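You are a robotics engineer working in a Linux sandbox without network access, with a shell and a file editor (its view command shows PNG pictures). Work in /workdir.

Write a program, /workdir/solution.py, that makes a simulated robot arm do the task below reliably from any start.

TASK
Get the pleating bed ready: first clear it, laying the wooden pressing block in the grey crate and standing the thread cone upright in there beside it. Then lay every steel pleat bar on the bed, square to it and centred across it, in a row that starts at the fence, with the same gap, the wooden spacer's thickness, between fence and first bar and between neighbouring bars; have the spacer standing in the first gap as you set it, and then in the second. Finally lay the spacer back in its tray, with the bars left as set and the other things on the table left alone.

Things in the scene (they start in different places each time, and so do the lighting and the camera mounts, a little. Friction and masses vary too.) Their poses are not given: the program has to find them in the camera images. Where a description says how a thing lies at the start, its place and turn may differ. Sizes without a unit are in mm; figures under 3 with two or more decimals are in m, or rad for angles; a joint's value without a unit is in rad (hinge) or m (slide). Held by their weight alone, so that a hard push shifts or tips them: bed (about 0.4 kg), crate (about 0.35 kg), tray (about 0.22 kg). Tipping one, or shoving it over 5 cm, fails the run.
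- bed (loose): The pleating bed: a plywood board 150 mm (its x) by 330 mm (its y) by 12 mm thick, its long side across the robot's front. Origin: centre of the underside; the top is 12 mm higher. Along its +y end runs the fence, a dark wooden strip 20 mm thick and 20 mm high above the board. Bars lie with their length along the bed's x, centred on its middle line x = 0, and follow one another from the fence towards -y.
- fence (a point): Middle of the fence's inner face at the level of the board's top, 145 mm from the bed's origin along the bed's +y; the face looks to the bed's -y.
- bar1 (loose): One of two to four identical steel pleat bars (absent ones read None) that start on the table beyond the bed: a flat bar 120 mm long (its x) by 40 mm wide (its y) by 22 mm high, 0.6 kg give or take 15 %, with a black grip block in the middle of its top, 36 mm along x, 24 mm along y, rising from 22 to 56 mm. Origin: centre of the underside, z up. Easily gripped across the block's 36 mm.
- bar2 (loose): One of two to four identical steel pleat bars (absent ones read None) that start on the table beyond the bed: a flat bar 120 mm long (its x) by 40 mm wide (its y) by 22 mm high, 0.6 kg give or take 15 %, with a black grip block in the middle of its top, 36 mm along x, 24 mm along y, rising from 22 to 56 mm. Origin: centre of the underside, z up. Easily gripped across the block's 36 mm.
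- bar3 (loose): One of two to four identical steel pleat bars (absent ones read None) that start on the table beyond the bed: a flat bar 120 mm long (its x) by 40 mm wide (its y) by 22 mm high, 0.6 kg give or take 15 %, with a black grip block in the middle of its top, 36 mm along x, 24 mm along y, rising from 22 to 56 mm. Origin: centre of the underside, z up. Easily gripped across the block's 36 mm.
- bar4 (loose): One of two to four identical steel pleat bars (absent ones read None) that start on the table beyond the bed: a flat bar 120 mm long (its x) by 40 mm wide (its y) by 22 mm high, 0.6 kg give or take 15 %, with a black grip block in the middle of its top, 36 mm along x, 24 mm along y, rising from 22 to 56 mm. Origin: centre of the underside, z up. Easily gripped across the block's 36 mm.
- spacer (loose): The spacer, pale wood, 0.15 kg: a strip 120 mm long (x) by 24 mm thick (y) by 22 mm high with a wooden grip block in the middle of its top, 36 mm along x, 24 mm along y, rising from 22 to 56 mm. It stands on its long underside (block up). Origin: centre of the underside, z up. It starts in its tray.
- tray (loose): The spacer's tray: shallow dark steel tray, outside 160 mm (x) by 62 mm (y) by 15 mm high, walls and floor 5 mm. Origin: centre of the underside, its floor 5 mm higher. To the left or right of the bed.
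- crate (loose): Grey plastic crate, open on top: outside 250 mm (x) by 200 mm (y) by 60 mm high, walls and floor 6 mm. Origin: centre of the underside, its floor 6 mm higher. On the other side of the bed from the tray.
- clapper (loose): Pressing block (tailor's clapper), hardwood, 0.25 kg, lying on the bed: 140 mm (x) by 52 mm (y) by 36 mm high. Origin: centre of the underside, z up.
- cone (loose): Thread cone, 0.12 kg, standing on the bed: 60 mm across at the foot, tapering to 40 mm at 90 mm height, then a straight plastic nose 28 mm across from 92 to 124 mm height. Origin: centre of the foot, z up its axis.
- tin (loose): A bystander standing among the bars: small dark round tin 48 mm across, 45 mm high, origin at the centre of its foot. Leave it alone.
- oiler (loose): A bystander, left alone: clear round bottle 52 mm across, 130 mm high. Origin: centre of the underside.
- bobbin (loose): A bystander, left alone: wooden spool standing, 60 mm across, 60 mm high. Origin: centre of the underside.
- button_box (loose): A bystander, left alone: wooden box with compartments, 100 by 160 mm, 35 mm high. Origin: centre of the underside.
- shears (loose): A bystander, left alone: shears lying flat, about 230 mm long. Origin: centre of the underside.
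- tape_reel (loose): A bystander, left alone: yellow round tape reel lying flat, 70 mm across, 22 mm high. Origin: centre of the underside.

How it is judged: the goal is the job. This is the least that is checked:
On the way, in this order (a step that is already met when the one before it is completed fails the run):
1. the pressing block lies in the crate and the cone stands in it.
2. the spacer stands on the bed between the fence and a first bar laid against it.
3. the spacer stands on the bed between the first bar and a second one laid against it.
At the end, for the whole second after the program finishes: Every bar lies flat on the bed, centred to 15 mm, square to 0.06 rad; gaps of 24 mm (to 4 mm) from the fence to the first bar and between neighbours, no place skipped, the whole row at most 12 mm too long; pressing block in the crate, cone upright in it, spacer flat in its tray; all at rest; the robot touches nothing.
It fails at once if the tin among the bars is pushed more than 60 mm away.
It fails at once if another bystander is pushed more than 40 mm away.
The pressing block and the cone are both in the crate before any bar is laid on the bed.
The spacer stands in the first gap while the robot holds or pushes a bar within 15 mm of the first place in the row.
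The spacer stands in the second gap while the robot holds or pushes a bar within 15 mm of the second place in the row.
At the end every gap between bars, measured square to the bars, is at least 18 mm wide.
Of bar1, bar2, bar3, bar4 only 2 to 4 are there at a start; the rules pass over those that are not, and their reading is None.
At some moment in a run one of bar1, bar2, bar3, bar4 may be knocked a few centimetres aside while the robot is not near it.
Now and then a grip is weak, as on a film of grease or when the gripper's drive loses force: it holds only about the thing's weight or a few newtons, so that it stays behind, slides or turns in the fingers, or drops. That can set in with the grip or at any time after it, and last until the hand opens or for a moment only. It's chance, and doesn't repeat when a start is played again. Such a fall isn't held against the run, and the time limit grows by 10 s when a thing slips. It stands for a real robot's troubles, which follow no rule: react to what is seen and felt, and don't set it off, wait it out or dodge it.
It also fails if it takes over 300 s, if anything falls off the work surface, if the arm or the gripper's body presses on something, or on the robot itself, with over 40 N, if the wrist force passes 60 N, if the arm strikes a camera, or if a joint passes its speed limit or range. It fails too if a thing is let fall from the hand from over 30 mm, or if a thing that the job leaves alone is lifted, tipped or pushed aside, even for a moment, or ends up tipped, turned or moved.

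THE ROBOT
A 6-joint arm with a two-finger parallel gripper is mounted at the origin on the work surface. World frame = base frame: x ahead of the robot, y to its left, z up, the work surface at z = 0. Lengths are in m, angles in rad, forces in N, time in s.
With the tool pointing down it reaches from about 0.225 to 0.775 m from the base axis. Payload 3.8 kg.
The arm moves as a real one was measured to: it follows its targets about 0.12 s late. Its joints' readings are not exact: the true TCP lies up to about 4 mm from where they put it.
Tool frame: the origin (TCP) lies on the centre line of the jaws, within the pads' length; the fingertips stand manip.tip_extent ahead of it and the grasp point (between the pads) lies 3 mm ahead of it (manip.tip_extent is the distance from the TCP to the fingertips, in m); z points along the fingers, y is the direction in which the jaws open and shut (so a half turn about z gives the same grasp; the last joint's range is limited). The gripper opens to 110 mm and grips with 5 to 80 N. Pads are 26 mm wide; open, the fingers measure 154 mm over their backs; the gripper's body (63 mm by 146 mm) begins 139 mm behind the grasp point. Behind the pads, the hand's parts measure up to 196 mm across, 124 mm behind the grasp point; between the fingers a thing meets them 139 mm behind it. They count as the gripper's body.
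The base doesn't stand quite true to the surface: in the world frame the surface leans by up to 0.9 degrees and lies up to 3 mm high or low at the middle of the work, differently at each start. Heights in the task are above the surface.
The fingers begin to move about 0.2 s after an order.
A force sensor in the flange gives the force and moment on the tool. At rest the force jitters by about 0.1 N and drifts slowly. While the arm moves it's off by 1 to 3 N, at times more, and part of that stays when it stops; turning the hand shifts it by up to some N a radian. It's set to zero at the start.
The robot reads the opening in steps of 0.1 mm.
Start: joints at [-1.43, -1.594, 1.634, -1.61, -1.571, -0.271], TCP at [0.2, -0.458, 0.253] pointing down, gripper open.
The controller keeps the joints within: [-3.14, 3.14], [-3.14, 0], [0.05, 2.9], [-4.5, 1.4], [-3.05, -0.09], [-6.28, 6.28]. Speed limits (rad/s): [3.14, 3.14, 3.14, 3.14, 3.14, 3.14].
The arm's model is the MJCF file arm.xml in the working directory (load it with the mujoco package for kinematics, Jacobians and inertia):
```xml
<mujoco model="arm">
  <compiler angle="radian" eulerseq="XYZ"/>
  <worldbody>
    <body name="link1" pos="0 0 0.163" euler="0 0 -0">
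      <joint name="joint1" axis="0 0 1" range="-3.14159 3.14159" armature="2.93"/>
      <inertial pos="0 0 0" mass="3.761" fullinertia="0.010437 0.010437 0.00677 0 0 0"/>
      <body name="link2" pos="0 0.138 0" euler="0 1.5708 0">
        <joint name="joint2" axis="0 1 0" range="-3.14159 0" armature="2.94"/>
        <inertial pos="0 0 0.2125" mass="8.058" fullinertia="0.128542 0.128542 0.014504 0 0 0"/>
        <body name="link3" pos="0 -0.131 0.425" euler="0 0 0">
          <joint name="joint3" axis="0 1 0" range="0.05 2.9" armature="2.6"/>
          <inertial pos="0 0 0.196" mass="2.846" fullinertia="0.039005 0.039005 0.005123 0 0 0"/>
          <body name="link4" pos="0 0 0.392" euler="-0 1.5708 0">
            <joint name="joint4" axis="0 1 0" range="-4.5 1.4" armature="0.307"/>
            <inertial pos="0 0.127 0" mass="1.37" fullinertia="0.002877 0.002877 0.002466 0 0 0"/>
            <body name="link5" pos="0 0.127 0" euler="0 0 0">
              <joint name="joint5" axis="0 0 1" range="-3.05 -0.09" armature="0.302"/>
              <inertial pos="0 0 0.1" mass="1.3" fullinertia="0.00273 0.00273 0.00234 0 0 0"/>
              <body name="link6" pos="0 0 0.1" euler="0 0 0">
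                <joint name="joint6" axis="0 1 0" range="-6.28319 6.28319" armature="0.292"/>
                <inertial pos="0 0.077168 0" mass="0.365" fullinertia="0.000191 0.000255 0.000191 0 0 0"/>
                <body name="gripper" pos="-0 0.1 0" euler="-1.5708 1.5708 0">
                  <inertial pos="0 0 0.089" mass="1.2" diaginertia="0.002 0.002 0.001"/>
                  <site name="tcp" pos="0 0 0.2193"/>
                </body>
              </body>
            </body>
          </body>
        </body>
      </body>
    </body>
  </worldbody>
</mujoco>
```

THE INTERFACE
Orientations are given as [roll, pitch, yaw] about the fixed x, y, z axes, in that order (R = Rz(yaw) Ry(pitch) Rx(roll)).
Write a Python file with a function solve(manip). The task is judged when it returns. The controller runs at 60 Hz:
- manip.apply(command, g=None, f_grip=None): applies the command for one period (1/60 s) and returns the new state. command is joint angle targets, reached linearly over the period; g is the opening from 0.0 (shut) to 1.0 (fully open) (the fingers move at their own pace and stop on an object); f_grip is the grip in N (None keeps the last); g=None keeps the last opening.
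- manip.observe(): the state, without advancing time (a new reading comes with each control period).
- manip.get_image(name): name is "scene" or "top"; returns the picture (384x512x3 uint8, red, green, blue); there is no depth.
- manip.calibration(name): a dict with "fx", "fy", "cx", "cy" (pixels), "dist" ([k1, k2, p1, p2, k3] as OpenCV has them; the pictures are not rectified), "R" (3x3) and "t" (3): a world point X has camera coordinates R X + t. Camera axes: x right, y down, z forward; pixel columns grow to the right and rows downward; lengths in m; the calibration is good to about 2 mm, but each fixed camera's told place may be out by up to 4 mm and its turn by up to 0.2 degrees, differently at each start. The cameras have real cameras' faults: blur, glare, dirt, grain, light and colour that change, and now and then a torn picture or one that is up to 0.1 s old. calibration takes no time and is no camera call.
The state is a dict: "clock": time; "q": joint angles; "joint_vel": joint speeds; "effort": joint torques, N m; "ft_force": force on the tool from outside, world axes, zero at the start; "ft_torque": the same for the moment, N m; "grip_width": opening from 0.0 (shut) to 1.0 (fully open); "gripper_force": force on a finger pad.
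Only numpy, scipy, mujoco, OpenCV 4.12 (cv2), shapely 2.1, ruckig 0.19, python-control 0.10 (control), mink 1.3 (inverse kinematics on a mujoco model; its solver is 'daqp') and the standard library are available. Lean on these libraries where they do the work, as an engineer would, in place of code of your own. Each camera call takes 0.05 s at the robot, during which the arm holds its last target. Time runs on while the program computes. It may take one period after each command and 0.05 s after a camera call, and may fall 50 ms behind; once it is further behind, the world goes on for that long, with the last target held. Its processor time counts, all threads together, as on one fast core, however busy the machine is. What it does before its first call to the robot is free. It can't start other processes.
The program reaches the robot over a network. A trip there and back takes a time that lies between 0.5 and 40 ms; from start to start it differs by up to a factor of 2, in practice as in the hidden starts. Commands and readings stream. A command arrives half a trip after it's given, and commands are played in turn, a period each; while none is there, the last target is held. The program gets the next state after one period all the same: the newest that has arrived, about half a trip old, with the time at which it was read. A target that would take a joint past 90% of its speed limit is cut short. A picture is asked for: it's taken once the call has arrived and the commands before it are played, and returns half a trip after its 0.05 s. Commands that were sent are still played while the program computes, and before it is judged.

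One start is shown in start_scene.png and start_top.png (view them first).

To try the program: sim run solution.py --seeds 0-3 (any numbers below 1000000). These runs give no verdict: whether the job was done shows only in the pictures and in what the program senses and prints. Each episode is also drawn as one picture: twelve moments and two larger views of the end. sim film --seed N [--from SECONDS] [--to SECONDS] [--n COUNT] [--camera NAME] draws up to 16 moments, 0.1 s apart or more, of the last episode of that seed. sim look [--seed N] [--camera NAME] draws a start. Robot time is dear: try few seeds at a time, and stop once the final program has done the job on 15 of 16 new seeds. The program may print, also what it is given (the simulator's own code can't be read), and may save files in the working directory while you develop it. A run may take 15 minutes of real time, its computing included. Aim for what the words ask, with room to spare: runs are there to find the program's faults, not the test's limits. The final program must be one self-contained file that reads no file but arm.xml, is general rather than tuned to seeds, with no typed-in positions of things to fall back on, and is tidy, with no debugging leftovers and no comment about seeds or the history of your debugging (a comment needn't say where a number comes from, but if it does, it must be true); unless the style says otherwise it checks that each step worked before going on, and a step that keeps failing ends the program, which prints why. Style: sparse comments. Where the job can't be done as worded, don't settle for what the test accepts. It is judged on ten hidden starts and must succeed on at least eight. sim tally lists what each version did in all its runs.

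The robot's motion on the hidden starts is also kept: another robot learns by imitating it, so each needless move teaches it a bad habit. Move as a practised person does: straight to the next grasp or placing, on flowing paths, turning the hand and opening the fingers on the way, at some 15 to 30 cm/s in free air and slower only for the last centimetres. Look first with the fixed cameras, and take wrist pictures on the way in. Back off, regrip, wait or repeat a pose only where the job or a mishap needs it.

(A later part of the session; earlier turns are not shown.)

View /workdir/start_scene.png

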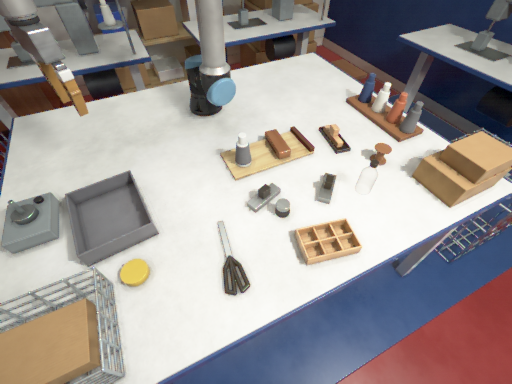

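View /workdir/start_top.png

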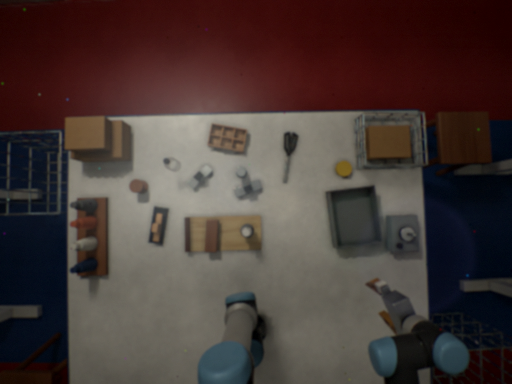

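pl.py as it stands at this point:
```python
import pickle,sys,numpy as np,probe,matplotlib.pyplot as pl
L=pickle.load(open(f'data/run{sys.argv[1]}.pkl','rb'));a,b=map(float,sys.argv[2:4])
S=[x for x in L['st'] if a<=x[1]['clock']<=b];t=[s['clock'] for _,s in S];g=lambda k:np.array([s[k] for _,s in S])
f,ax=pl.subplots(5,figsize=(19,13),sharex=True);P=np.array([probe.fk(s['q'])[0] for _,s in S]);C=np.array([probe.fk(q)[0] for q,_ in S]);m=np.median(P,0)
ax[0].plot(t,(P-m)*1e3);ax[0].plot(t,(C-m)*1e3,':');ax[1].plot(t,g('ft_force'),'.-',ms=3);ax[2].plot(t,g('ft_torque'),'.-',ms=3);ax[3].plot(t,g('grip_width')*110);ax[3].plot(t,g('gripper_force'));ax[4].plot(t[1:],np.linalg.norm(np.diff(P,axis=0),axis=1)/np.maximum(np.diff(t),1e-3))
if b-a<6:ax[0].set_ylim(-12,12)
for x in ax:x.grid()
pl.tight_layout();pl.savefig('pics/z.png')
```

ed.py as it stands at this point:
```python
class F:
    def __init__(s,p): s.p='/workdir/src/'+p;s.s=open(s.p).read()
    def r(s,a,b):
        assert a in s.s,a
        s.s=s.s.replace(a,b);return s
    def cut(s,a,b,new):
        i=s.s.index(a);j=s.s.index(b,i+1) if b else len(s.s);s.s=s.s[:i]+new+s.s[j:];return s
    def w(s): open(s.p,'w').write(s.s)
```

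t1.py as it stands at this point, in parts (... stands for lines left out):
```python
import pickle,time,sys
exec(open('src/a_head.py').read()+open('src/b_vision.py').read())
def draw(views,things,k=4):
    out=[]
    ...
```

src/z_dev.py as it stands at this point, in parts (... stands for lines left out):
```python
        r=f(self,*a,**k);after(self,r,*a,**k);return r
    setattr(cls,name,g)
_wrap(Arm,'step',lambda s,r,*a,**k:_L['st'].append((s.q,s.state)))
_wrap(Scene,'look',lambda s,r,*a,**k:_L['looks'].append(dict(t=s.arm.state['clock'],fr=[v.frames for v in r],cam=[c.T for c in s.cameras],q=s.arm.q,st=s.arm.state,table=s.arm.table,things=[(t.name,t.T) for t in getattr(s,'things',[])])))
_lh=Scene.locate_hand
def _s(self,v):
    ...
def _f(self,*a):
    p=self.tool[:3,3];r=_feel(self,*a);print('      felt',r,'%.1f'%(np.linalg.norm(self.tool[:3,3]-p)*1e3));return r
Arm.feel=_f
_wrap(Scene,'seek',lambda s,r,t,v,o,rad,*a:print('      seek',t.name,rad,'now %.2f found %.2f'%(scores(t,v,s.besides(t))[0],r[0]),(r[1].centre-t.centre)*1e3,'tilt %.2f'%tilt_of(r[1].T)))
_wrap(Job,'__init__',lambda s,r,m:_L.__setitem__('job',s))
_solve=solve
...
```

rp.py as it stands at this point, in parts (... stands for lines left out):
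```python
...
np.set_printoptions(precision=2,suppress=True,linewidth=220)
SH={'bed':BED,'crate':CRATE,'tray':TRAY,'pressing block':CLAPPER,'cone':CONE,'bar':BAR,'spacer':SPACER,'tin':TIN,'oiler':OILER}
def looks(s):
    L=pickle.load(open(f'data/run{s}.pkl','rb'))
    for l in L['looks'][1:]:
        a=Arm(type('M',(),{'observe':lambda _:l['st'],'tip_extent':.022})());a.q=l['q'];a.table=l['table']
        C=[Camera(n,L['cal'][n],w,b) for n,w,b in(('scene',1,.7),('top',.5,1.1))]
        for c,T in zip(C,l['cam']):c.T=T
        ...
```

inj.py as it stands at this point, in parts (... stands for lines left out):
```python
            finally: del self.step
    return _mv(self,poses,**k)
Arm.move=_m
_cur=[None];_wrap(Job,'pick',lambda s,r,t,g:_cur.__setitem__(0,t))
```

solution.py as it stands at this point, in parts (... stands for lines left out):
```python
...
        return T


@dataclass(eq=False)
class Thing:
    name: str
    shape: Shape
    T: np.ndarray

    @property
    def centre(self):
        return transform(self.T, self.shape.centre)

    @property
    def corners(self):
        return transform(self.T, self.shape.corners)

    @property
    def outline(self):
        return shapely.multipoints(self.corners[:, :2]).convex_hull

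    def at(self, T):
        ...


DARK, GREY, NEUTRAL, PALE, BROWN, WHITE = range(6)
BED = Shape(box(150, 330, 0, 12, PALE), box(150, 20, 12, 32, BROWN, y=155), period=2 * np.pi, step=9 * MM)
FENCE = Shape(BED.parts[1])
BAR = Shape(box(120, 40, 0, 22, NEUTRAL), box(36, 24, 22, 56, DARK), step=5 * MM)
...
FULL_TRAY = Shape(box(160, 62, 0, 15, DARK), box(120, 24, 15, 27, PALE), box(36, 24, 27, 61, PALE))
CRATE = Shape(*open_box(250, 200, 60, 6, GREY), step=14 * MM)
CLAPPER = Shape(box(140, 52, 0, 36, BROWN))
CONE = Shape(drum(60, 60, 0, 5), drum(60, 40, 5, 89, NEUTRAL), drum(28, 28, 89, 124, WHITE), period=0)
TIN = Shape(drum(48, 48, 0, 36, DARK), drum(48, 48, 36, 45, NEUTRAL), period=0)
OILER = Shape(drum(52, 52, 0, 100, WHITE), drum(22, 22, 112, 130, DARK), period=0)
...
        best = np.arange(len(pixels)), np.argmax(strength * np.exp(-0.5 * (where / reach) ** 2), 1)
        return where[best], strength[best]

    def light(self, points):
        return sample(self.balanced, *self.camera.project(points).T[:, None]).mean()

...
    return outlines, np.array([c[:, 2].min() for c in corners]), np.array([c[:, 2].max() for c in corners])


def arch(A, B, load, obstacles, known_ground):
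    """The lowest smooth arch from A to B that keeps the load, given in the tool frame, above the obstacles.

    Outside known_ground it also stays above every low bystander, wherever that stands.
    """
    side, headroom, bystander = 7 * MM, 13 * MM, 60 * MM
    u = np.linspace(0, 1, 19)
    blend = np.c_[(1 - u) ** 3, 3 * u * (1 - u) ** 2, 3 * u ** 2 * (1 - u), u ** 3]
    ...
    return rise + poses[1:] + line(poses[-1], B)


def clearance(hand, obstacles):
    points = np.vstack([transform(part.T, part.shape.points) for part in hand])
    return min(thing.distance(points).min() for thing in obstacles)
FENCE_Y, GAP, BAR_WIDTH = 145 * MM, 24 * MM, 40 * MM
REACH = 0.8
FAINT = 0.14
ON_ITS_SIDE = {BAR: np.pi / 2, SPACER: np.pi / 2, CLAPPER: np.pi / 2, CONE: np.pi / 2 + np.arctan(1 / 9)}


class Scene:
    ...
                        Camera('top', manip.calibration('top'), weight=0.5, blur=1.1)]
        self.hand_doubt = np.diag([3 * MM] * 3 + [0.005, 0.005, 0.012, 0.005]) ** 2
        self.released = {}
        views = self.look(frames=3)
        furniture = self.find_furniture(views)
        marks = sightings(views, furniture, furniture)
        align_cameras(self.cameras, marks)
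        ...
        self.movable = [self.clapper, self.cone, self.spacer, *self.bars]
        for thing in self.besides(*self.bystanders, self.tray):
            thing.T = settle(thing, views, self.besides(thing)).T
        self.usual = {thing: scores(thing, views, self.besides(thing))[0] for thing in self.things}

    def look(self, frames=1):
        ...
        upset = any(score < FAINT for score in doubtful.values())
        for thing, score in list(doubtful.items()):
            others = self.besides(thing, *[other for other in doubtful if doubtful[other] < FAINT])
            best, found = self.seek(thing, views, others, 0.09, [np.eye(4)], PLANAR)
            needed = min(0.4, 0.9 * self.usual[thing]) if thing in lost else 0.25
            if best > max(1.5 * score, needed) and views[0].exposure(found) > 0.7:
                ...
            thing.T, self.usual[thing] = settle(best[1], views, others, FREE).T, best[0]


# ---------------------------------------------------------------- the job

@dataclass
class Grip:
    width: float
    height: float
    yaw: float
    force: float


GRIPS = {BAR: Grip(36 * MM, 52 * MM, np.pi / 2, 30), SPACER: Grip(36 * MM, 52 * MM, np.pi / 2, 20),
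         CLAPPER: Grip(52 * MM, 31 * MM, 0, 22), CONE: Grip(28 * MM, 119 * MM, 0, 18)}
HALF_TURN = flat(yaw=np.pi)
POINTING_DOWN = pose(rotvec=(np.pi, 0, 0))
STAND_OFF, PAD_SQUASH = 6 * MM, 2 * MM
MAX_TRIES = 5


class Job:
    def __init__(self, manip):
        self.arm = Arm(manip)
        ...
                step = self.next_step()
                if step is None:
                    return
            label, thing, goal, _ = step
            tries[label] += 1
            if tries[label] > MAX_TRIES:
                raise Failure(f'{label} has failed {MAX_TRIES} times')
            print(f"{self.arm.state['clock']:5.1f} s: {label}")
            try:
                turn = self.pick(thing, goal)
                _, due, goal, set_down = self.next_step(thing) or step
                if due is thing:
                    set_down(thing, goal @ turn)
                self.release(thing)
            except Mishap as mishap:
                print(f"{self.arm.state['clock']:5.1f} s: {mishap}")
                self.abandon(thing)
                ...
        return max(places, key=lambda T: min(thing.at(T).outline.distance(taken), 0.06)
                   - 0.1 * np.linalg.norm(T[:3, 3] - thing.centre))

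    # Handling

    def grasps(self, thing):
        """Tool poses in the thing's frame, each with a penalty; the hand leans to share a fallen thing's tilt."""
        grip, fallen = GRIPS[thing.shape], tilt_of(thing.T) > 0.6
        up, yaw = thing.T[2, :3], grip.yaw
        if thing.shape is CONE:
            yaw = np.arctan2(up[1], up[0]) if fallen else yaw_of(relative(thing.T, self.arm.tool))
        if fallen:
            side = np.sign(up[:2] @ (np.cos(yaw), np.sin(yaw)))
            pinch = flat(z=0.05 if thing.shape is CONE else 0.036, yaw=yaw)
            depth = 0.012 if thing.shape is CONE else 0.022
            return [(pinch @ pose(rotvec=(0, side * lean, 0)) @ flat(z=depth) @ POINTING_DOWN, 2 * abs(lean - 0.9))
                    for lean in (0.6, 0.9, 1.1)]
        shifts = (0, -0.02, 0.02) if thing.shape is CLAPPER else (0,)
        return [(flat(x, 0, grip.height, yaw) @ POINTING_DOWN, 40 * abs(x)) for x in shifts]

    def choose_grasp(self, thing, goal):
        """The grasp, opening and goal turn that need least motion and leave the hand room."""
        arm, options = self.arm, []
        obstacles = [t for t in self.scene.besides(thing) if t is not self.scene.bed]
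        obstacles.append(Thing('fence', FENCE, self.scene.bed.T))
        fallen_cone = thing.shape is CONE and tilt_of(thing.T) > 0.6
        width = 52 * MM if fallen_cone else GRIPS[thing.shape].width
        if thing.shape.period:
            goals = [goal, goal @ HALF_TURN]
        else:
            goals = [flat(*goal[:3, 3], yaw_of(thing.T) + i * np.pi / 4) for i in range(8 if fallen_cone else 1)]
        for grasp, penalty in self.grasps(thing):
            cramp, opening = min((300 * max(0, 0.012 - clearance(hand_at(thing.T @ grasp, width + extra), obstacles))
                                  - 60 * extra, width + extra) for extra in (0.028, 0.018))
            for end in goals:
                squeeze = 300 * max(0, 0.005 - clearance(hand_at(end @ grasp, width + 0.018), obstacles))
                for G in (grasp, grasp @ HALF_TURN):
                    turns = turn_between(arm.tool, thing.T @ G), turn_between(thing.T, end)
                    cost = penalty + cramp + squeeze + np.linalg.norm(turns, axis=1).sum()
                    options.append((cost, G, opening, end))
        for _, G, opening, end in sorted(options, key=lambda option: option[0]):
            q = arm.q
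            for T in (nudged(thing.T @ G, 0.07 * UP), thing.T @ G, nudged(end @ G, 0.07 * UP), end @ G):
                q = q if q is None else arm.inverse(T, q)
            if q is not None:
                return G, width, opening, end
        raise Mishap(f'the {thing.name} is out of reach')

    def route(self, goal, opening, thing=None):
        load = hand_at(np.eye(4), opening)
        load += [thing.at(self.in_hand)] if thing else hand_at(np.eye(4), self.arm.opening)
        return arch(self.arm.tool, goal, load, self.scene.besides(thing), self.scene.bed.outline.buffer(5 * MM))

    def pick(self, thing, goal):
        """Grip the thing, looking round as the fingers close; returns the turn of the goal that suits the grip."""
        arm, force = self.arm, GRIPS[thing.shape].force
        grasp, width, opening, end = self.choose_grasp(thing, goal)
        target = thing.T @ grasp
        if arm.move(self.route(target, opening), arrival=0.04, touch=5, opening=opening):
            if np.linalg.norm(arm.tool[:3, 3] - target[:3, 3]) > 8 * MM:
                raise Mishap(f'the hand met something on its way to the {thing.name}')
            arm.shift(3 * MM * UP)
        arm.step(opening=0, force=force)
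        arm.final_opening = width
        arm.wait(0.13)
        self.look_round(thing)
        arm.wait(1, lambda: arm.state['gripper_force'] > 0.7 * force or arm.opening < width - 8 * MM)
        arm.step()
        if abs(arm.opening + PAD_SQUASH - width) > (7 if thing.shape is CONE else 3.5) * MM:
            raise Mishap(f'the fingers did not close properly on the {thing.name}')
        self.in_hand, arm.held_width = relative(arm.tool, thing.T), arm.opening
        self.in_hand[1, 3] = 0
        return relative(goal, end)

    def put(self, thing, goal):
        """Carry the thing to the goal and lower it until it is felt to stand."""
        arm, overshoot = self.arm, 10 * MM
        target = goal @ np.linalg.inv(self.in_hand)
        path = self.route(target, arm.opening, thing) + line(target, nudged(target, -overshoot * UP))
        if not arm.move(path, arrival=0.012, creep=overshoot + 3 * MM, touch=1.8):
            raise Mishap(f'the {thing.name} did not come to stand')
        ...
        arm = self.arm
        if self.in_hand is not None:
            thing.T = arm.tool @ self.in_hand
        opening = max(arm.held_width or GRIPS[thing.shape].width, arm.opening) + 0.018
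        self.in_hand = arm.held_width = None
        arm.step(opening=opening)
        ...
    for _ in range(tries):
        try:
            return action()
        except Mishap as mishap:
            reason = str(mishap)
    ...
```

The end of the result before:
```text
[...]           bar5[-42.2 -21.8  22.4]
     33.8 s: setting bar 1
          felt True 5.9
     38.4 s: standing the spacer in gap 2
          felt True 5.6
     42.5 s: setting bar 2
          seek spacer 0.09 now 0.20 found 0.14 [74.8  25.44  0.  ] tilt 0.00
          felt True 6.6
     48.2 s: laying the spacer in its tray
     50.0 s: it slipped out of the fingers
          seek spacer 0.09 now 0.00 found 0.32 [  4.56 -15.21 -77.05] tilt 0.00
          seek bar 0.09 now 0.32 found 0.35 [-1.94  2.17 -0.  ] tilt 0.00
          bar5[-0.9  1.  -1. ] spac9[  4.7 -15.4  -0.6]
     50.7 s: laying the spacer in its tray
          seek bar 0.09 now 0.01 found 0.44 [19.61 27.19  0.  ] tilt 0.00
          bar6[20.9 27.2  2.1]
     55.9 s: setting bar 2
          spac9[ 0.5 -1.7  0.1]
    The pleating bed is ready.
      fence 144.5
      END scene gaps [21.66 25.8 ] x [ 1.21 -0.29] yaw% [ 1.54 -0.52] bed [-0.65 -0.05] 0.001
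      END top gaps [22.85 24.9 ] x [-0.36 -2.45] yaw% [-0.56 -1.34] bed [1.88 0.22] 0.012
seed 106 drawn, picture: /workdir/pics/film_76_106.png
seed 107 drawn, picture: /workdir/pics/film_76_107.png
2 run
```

```bash
cd /workdir; a=$(sim film --seed 104 --from 12.5 --to 20.8 --n 8 | grep -o '/\S*png'); b=$(sim film --seed 105 --from 20 --to 29 --n 16| grep -o '/\S*png'); c=$(sim film --seed 106 --from 11.8 --to 14.4 --n 8| grep -o '/\S*png'); cp $a pics/a.png; cp $b pics/b.png; cp $c pics/c.png; python pl.py 105 19 30
```

View /workdir/pics/a.png

View /workdir/pics/b.png

View /workdir/pics/c.png

View /workdir/pics/z.png

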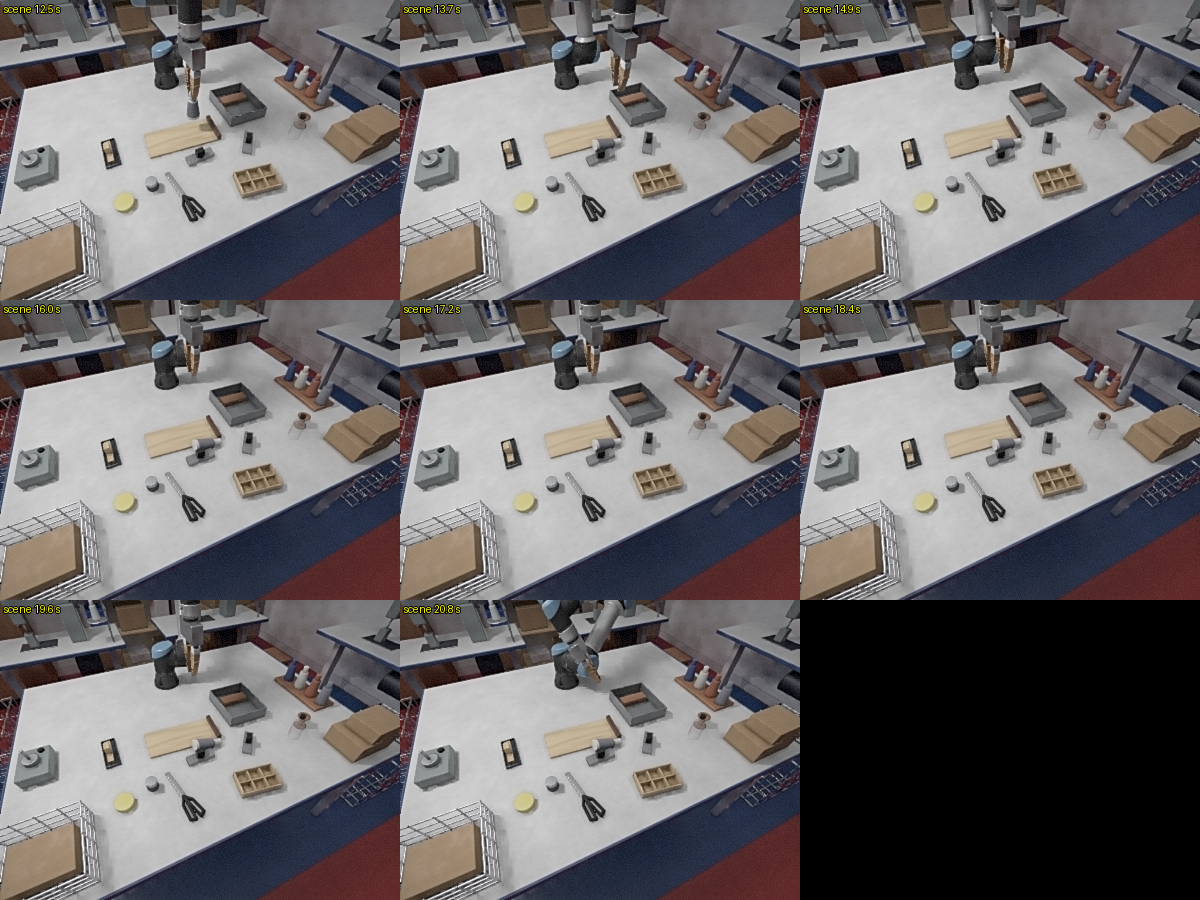

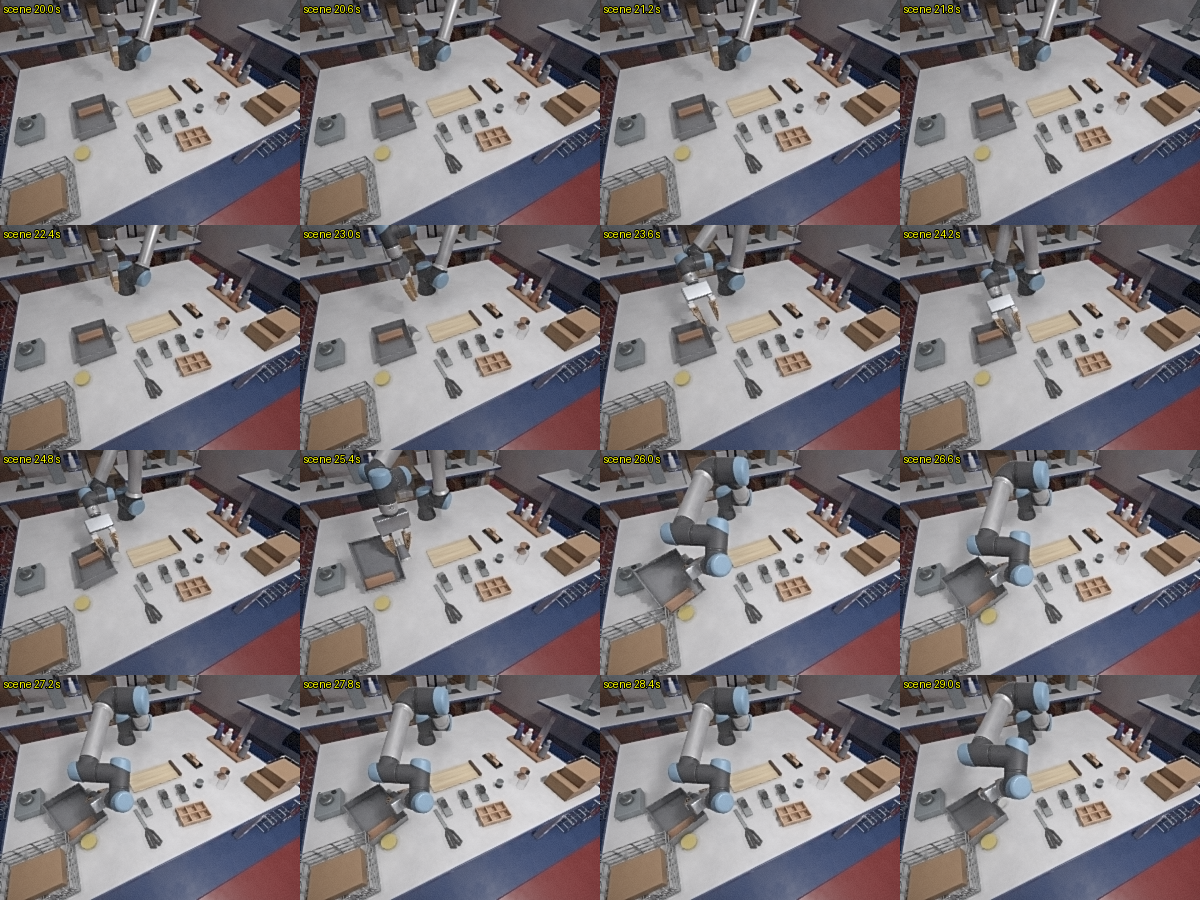

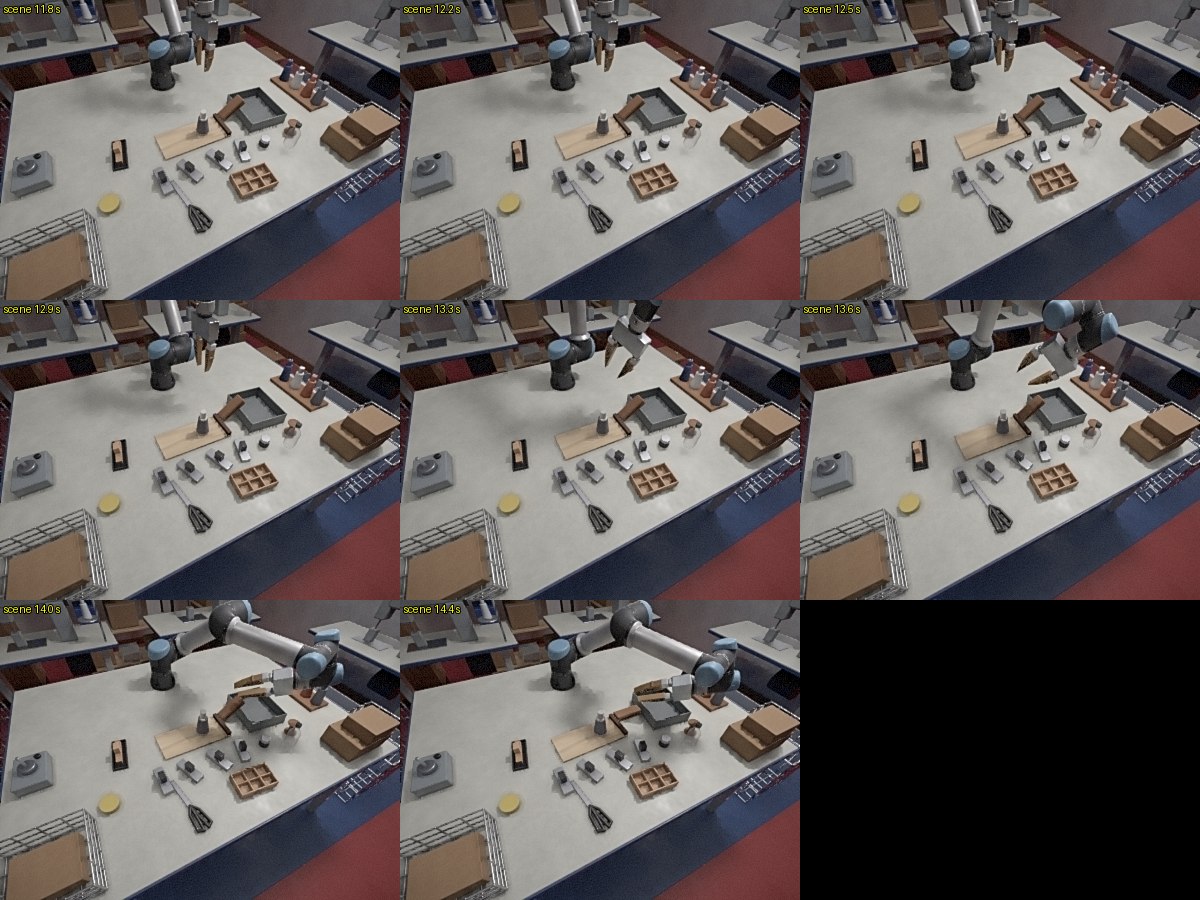

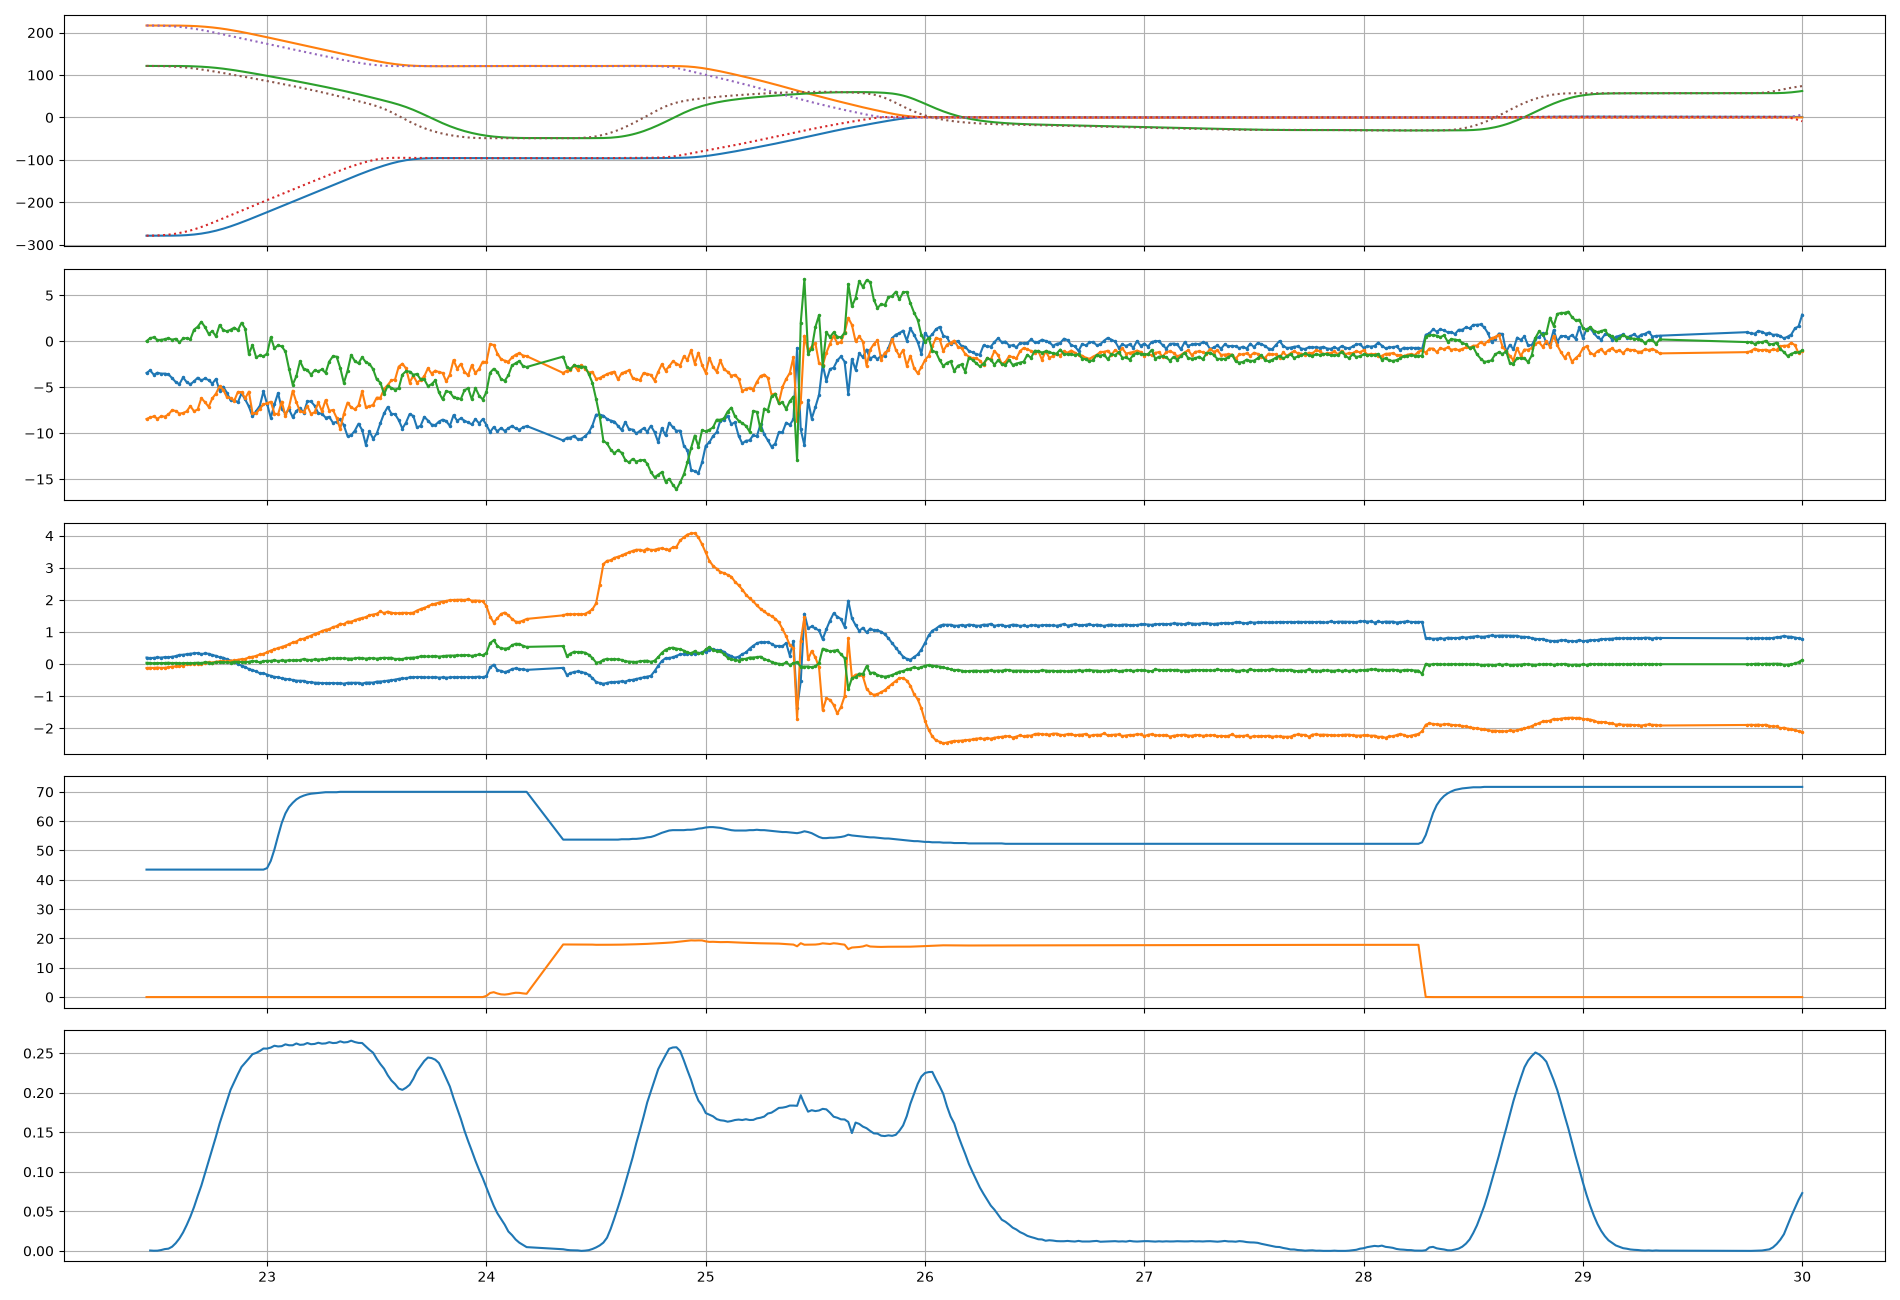

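```bash
cd /workdir; python - <<'E'
from ed import F
f=F('a_head.py')
f.r("CONE = Shape","CLAPPER_ON_EDGE = Shape(box(140, 36, 0, 52, BROWN))\nCONE = Shape").w()
f=F('b_vision.py')
f.r("    def light(self",'''    def differs(self, earlier, points):
        change = cv2.dilate(cv2.blur(cv2.absdiff(self.balanced, earlier.balanced), (3, 3)), None)
        return sample(change, *self.camera.project(points).T[:, None])[0].max(1) > 0.13

    def light(self''').w()
f=F('c_arm.py')
f.r("known_ground):","known_ground, headroom):").r("side, headroom, bystander = 7 * MM, 13 * MM, 60 * MM","side, bystander = 7 * MM, 60 * MM")
f.cut("def clearance",None,'''def clearance(T, openings, obstacles):
    """The least distance of the hand, at any of the openings, from the obstacles."""
    points = np.vstack([transform(part.T, part.shape.points) for opening in openings for part in hand_at(T, opening)])
    near = [thing for thing in obstacles if np.linalg.norm(thing.centre - T[:3, 3]) < thing.shape.radius + 0.2]
    return min([thing.distance(points).min() for thing in near], default=FAR)

''').w()
f=F('d_job.py')
f.r("        views = self.look(frames=3)\n        furniture","        self.first_views = views = self.look(frames=3)\n        furniture")
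f.r("        self.usual = {thing","        self.first_centres = {thing: thing.centre for thing in self.movable}\n        self.usual = {thing")
f.r("best, found = self.seek(thing, views, others, 0.09, [np.eye(4)], PLANAR)","places = self.ground(grid(thing.centre[:2], 0.09, 0.005))\n            best, found = self.seek(thing, views, others, places, [np.eye(4)], PLANAR)[0]")
f.r("ON_ITS_SIDE = {BAR: np.pi / 2, SPACER: np.pi / 2, CLAPPER: np.pi / 2, CONE: np.pi / 2 + np.arctan(1 / 9)}\n",'''

def on_its_side(shape):
    return shape.resting((np.pi / 2 + (np.arctan(1 / 9) if shape is CONE else 0), 0, 0))


def has_fallen(thing):
    return tilt_of(thing.T) > 0.7


def face_up(block):
    """The pressing block's long faces look alike: take whichever is uppermost for its top."""
    middle = block.T @ pose(block.shape.centre)
    rolls = [middle @ pose(rotvec=(i * np.pi / 2, 0, 0)) for i in range(4)]
    best = np.argmin([tilt_of(T) for T in rolls])
    if best % 2:
        block.shape = CLAPPER_ON_EDGE if block.shape is CLAPPER else CLAPPER
    block.T = rolls[best] @ pose(-block.shape.centre)
''')
f.cut("    def seek","# ---------------------------------------------------------------- the job",'''    def seek(self, thing, views, others, places, rests, axes):
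        """Fits of the thing over the places, in any of the resting poses, best first."""
        fits = [fit for rest in rests
                for fit in search(thing.name, thing.shape, views, places, others, rest=rest, axes=axes)
                if self.possible(fit[1], others)]
        return sorted(fits, key=lambda fit: -fit[0]) + [(0.0, thing)]

    @staticmethod
    def possible(thing, others):
        core = transform(thing.T, thing.shape.core)
        return thing.corners[:, 2].min() > -6 * MM and all(other.distance(core).min() > 0 for other in others)

    def recover(self, views, missing):
        """Find things that fell, where the pictures have changed: upright, on their side, or propped up."""
        for i, thing in enumerate(missing):
            others, shape = self.besides(*missing[i:]), thing.shape
            places = self.ground(grid(thing.centre[:2], 0.4, 0.006))
            new = np.all([view.differs(first, places + 0.02 * UP) for view, first in zip(views, self.first_views)], 0)
            new |= np.linalg.norm((places - self.first_centres[thing])[:, :2], axis=1) < 0.06
            radius = np.linalg.norm(places, axis=1)
            places = places[new & (radius > 0.2) & (radius < REACH)]
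            rests = [np.eye(4), on_its_side(shape)]
            fits = self.seek(thing, views, others, places, rests, FREE)
            if fits[0][0] < 0.45:
                leaning = [shape.resting(turn_between(np.eye(4), pose(rotvec=lean) @ rest)) for rest in rests
                           for lean in ((0, 0.25, 0), (0, -0.55, 0), (0.4, 0, 0), (-0.3, 0, 0), (-0.8, 0, 0))]
                perched = [flat(z=z) @ rest for rest in rests for z in (0.012, 0.025, 0.05)]
                near = places[np.linalg.norm((places - thing.centre)[:, :2], axis=1) < 0.2]
                fits += self.seek(thing, views, others, near, leaning + perched, FREE)
            fits = [self.shake_down(*fit, views, others) for fit in apart(fits, 3) if fit[0] > 0]
            score, found = max(fits, key=lambda fit: fit[0], default=(0.0, thing))
            if score < 0.27:
                raise Mishap(f"the {thing.name} can't be found")
            self.released.pop(thing, None)
            thing.T, self.usual[thing] = found.T, score
            if thing is self.clapper:
                face_up(thing)
            floor = self.ground(thing.centre[None, :2])[0, 2]
            standing = settle(thing.at(flat(*thing.centre[:2], floor, yaw_of(thing.T))), views, others)
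            if tilt_of(thing.T) < 0.15 and scores(standing, views, others)[0] > 0.9 * score:
                thing.T = standing.T

    def shake_down(self, score, thing, views, others):
        """Improve a fit by refitting it from nearby poses."""
        for jog in np.random.default_rng(0).normal(size=(30, 2, 3)):
            jogged = pose(thing.centre + 0.006 * jog[0], 0.17 * jog[1]) @ pose(-thing.centre) @ thing.T
            trial = refine(thing.at(jogged), views, others, FREE)
            merit = scores(trial, views, others)[0]
            if merit > score and self.possible(trial, others):
                score, thing = merit, trial
        return score, thing


''')
f.cut("@dataclass\nclass Grip","HALF_TURN =",'''@dataclass
class Pinch:
    """Where the jaws go on a thing: `depth` is how far the TCP stays behind the point at `height` on its axis."""
    width: float
    height: float
    depth: float
    yaw: float = 0.0


BLOCK_PINCHES = [Pinch(36 * MM, 39 * MM, 13 * MM, np.pi / 2), Pinch(36 * MM, 36 * MM, 22 * MM, np.pi / 2)]
PINCHES = {BAR: BLOCK_PINCHES, SPACER: BLOCK_PINCHES,
           CLAPPER: [Pinch(52 * MM, 18 * MM, 13 * MM), Pinch(52 * MM, 18 * MM, 24 * MM)],
           CLAPPER_ON_EDGE: [Pinch(36 * MM, 26 * MM, 13 * MM), Pinch(36 * MM, 26 * MM, 28 * MM)],
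           CONE: [Pinch(28 * MM, 107 * MM, 12 * MM), Pinch(48 * MM, 70 * MM, 12 * MM)]}
GRIP_FORCE = 25
MAX_LEAN = 0.95
''')
f.cut("    def grasps","    def pick",'''    def grasps(self, thing):
        """(penalty, tool pose in the thing's frame, width); the hand leans only for a thing that isn't upright."""
        upright = tilt_of(thing.T) < 0.2
        leans = [0] if upright else np.arange(-1.6, 1.7, 0.2)
        shifts = (0, -0.022, 0.022) if thing is self.scene.clapper else [0]
        if thing.shape.period:
            spins = [0]
        elif upright:
            spins = yaw_of(relative(thing.T, self.arm.tool)) + np.array([0, np.pi / 2])
        else:
            spins = np.arctan2(thing.T[2, 1], thing.T[2, 0]) + np.array([0, -0.45, 0.45])
        for (i, pinch), (j, spin), lean, x in product(enumerate(PINCHES[thing.shape]), enumerate(spins), leans, shifts):
            grasp = flat(x, 0, pinch.height, pinch.yaw + spin) @ pose(rotvec=(0, lean, 0)) @ flat(z=pinch.depth)
            yield 3 * i + (j > 0) + 40 * abs(x), grasp @ POINTING_DOWN, pinch.width

    def grasp_options(self, thing, goals):
        """(cost, grasp, width, opening, goal) for every way to take the thing to a goal with room for the hand."""
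        bed = self.scene.bed
        obstacles = self.scene.besides(thing, bed) + [Thing('fence', FENCE, bed.T)]
        ground = [bed, Thing('table', TABLE, np.eye(4))]
        for penalty, grasp, width in self.grasps(thing):
            start = thing.T @ grasp
            ends = [goal for goal in goals if comfortable(goal @ grasp)]
            if not ends or not comfortable(start) or clearance(start, [width, width + 0.028], ground) < MM:
                continue
            room, opening = max((min(clearance(start, [width, width + extra / 2, width + extra], obstacles), 0.008),
                                 width + extra) for extra in (0.028, LET_GO))
            for goal in ends if room > 0 else ():
                room_there = min(clearance(goal @ grasp, [width + LET_GO], obstacles), 0.008)
                lean = sum(tilt_of(T @ grasp @ POINTING_DOWN) ** 2 for T in (thing.T, goal))
                for G in (grasp, grasp @ HALF_TURN) if room_there > 0 else ():
                    turns = np.linalg.norm([turn_between(self.arm.tool, thing.T @ G), turn_between(thing.T, goal)], axis=1)
                    yield penalty + 4 * lean + turns.sum() - 300 * (room + room_there), G, width, opening, goal

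    def choose_grasp(self, thing, goal):
        """The cheapest option that the arm can reach, or None."""
        if thing.shape.period or tilt_of(goal) > 0.1:
            goals = [goal, flat(*thing.at(goal).centre, np.pi) @ pose(-thing.at(goal).centre) @ goal]
        else:
            goals = [flat(*goal[:3, 3], yaw_of(thing.T) + i * np.pi / 4) for i in range(8 if has_fallen(thing) else 1)]
        for _, grasp, width, opening, end in sorted(self.grasp_options(thing, goals), key=lambda option: option[0]):
            q = self.arm.q
            for T, lift in product((thing.T @ grasp, end @ grasp), (0.08, 0)):
                q = q if q is None else self.arm.inverse(nudged(T, lift * UP), q)
            if q is not None:
                return grasp, width, opening, end
        return None

    def route(self, goal, opening, thing=None):
        tool = self.arm.tool
        load = hand_at(np.eye(4), opening)
        load += [thing.at(self.in_hand)] if thing else hand_at(np.eye(4), self.arm.opening)
        may_swing = thing is not None and has_fallen(thing)
        return arch(tool, goal, load, self.scene.besides(thing), self.scene.bed.outline.buffer(5 * MM),
                    headroom=0.04 if may_swing else 0.013)

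    def carry_out(self, step):
        _, thing, goal, _ = step
        plan = self.choose_grasp(thing, goal)
        if plan:
            *grip, end = plan
            self.pick(thing, *grip)
            _, due, latest_goal, set_down = self.next_step(thing) or step
            if due is thing:
                set_down(thing, latest_goal @ relative(goal, end))
        elif has_fallen(thing) and (plan := self.choose_grasp(thing, self.open_ground(thing))):
            *grip, end = plan
            self.pick(thing, *grip)
            self.put(thing, end)
        else:
            raise Mishap(f'there is no safe way to take hold of the {thing.name}')
        self.release(thing)

''')
f.cut("    def pick","        target = thing.T",'''    def pick(self, thing, grasp, width, opening):
        """Grip the thing, looking round as the fingers close."""
        arm = self.arm
''').r("force=force)","force=GRIP_FORCE)").r("0.7 * force","0.7 * GRIP_FORCE").r("        return relative(goal, end)\n","")
f.cut("                turn = self.pick","            except Mishap","                self.carry_out(step)\n").r("label, thing, goal, _ = step","label, thing, *_ = step")
f.r("    # Handling\n",'''    def open_ground(self, thing):
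        """Where to lay a fallen thing, still on its side, if there is no room to right it where it is."""
        up = thing.T[2]
        spin = np.arctan2(up[0], up[1]) if thing.shape is CONE else np.pi * (up[1] < 0)
        return self.free_place(thing, ()) @ on_its_side(thing.shape) @ flat(yaw=spin)

    # Handling
''')
f.r("opening = max(arm.held_width or GRIPS[thing.shape].width, arm.opening) + 0.018","opening = max((arm.held_width or PINCHES[thing.shape][0].width) + LET_GO, arm.opening + 0.012)")
f.r("STAND_OFF, PAD_SQUASH = 6 * MM, 2 * MM","STAND_OFF, PAD_SQUASH, LET_GO = 6 * MM, 2 * MM, 18 * MM")
f.r("class Job:",'''def comfortable(tool):
    """Whether the hand leans little enough, and keeps its wrist off the base and over the working area."""
    lean, wrist = tilt_of(tool @ POINTING_DOWN), transform(tool, -0.32 * UP)
    return lean < 0.3 or (lean < MAX_LEAN and 0.28 < np.linalg.norm(wrist[:2]) < 0.75 and abs(wrist[1]) < 0.55)


class Job:''')
f.w();F('a_head.py').r("BED = Shape","TABLE = Shape(box(2000, 2000, -100, 0), step=1)\nBED = Shape").w()
F('z_dev.py').r("t.name,rad,","t.name,len(rad),").r("r[0]),(r[1].centre","r[0][0]),(r[0][1].centre").r("tilt_of(r[1].T)","tilt_of(r[0][1].T)").r("table=s.arm.table,","table=s.arm.table,stretch=s.arm.stretch,").w()
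E
sed -i "s/a.table=l\['table'\]/a.table=l['table'];a.stretch=l.get('stretch',0)/" rp.py
sed -i 's/^def p(j,t,g).*/def p(j,t,g,w,o): j.arm.manip.w=(w-.002)\/.11;return pk(j,t,g,w,o)/' dry.py; sed -i 's/lambda s,r,t,g:_cur/lambda s,r,t,*g:_cur/' inj.py
cat src/[a-d]_*.py > solution.py
cat > t14.py <<'E'
from rp import *
I=[]
for s,tt,name in eval(sys.argv[1]):
    L=pickle.load(open(f'data/run{s}.pkl','rb'));t,a,V,T=[l for l in looks(s) if l[0]>tt and len(l[2][0].frames)==3][0]
    sc=Scene.__new__(Scene);sc.things=T;sc.arm=a;sc.bed,sc.crate,sc.tray,sc.clapper,sc.cone=T[:5];sc.spacer=T[-1];sc.bars=[x for x in T if x.name=='bar'];sc.released={};sc.usual={}
    sc.first_views=[View(v.camera,f) for v,f in zip(V,L['looks'][0]['fr'])];sc.first_centres={x:x.at(P).centre for x,(_,P) in zip(T,L['looks'][1]['things'])}
    th=max((x for x in T if x.name==name),key=lambda x:x.T[2,3]);t0=time.process_time()
    try:sc.recover(V,[th])
    except Mishap as e:print(e)
    j=Job.__new__(Job);j.arm,j.scene=a,sc;t1=time.process_time()
    p=j.choose_grasp(th,j.crate_place(th) if th in T[:5] else j.free_place(th,()));k='direct'
    if not p:p=j.choose_grasp(th,j.open_ground(th));k='shift'
    print(s,name,sc.usual.get(th),th.centre,'tilt %.2f t %.1f %.1f'%(tilt_of(th.T),t1-t0,time.process_time()-t1),p and (k,p[1],p[2],'lean %.2f %.2f'%(tilt_of(th.T@p[0]@POINTING_DOWN),tilt_of(p[3]@p[0]@POINTING_DOWN))))
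    I+=[crop(v,th.centre,[th]+(hand_at(th.T@p[0],p[2])[:2] if p else []),6,38,hand=False) for v in V]
sheet(I,4)
E
export OMP_NUM_THREADS=1; python t14.py "[(104,13,'cone'),(105,14,'cone'),(106,7,'pressing block'),(106,37,'bar'),(107,8,'pressing block'),(37,41,'spacer')]"; python dry.py 48 | awk '{print $1,$2,$4,$8}' | tr '\n' ';'
```

View /workdir/pics/z.png

```text
104 cone 0.3515239642236951 [0.26 0.1  0.02] tilt 1.71 t 7.2 0.0 ('shift', 0.028, 0.056, 'lean 0.11 0.08')
105 cone 0.4207421005116581 [ 0.42 -0.23  0.02] tilt 1.77 t 4.4 0.0 None
106 pressing block 0.5189683610014856 [0.43 0.2  0.06] tilt 0.60 t 2.6 0.1 ('direct', 0.052000000000000005, 0.08, 'lean 0.40 0.20')
106 bar 0.385306130855302 [0.56 0.04 0.04] tilt 0.15 t 6.5 0.0 ('direct', 0.036000000000000004, 0.064, 'lean 0.15 0.00')
107 pressing block 0.6022347888446686 [ 0.46 -0.31  0.05] tilt 0.43 t 5.5 0.1 ('direct', 0.052000000000000005, 0.08, 'lean 0.23 0.20')
37 spacer 0.40426562294333934 [0.51 0.03 0.04] tilt 0.00 t 4.9 0.0 ('direct', 0.036000000000000004, 0.054000000000000006, 'lean 0.00 0.00')
0 n=4 9 40.3;1 n=2 7 30.6;2 n=3 8 38.3;3 n=4 9 39.0;4 n=4 9 40.3;5 n=2 7 31.4;6 n=4 9 43.0;7 n=3 8 37.2;8 n=2 7 35.5;9 n=2 7 33.9;10 n=3 8 34.9;11 n=2 7 37.2;12 n=3 8 34.8;13 n=3 8 37.1;14 n=4 9 41.5;15 n=3 8 36.7;16 n=4 9 37.9;17 n=3 8 39.7;18 n=2 7 34.2;19 n=2 7 35.0;20 n=3 8 37.2;21 n=2 7 34.3;22 n=4 9 39.9;23 n=2 7 30.2;24 n=2 7 31.1;25 n=2 7 33.3;26 n=3 8 36.6;27 n=2 7 32.3;28 n=4 9 39.0;29 n=2 7 31.0;30 n=4 9 42.1;31 n=4 9 39.4;32 n=2 7 34.4;33 n=3 8 35.0;34 n=4 9 41.7;35 n=2 7 33.7;36 n=4 9 42.2;37 n=4 9 41.2;38 n=2 7 34.6;39 n=2 7 36.9;40 n=3 8 36.1;41 n=4 9 41.4;42 n=4 9 41.4;43 n=2 7 30.4;44 n=2 7 31.9;45 n=2 7 34.1;46 n=4 9 42.3;47 n=2 7 31.7;
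```

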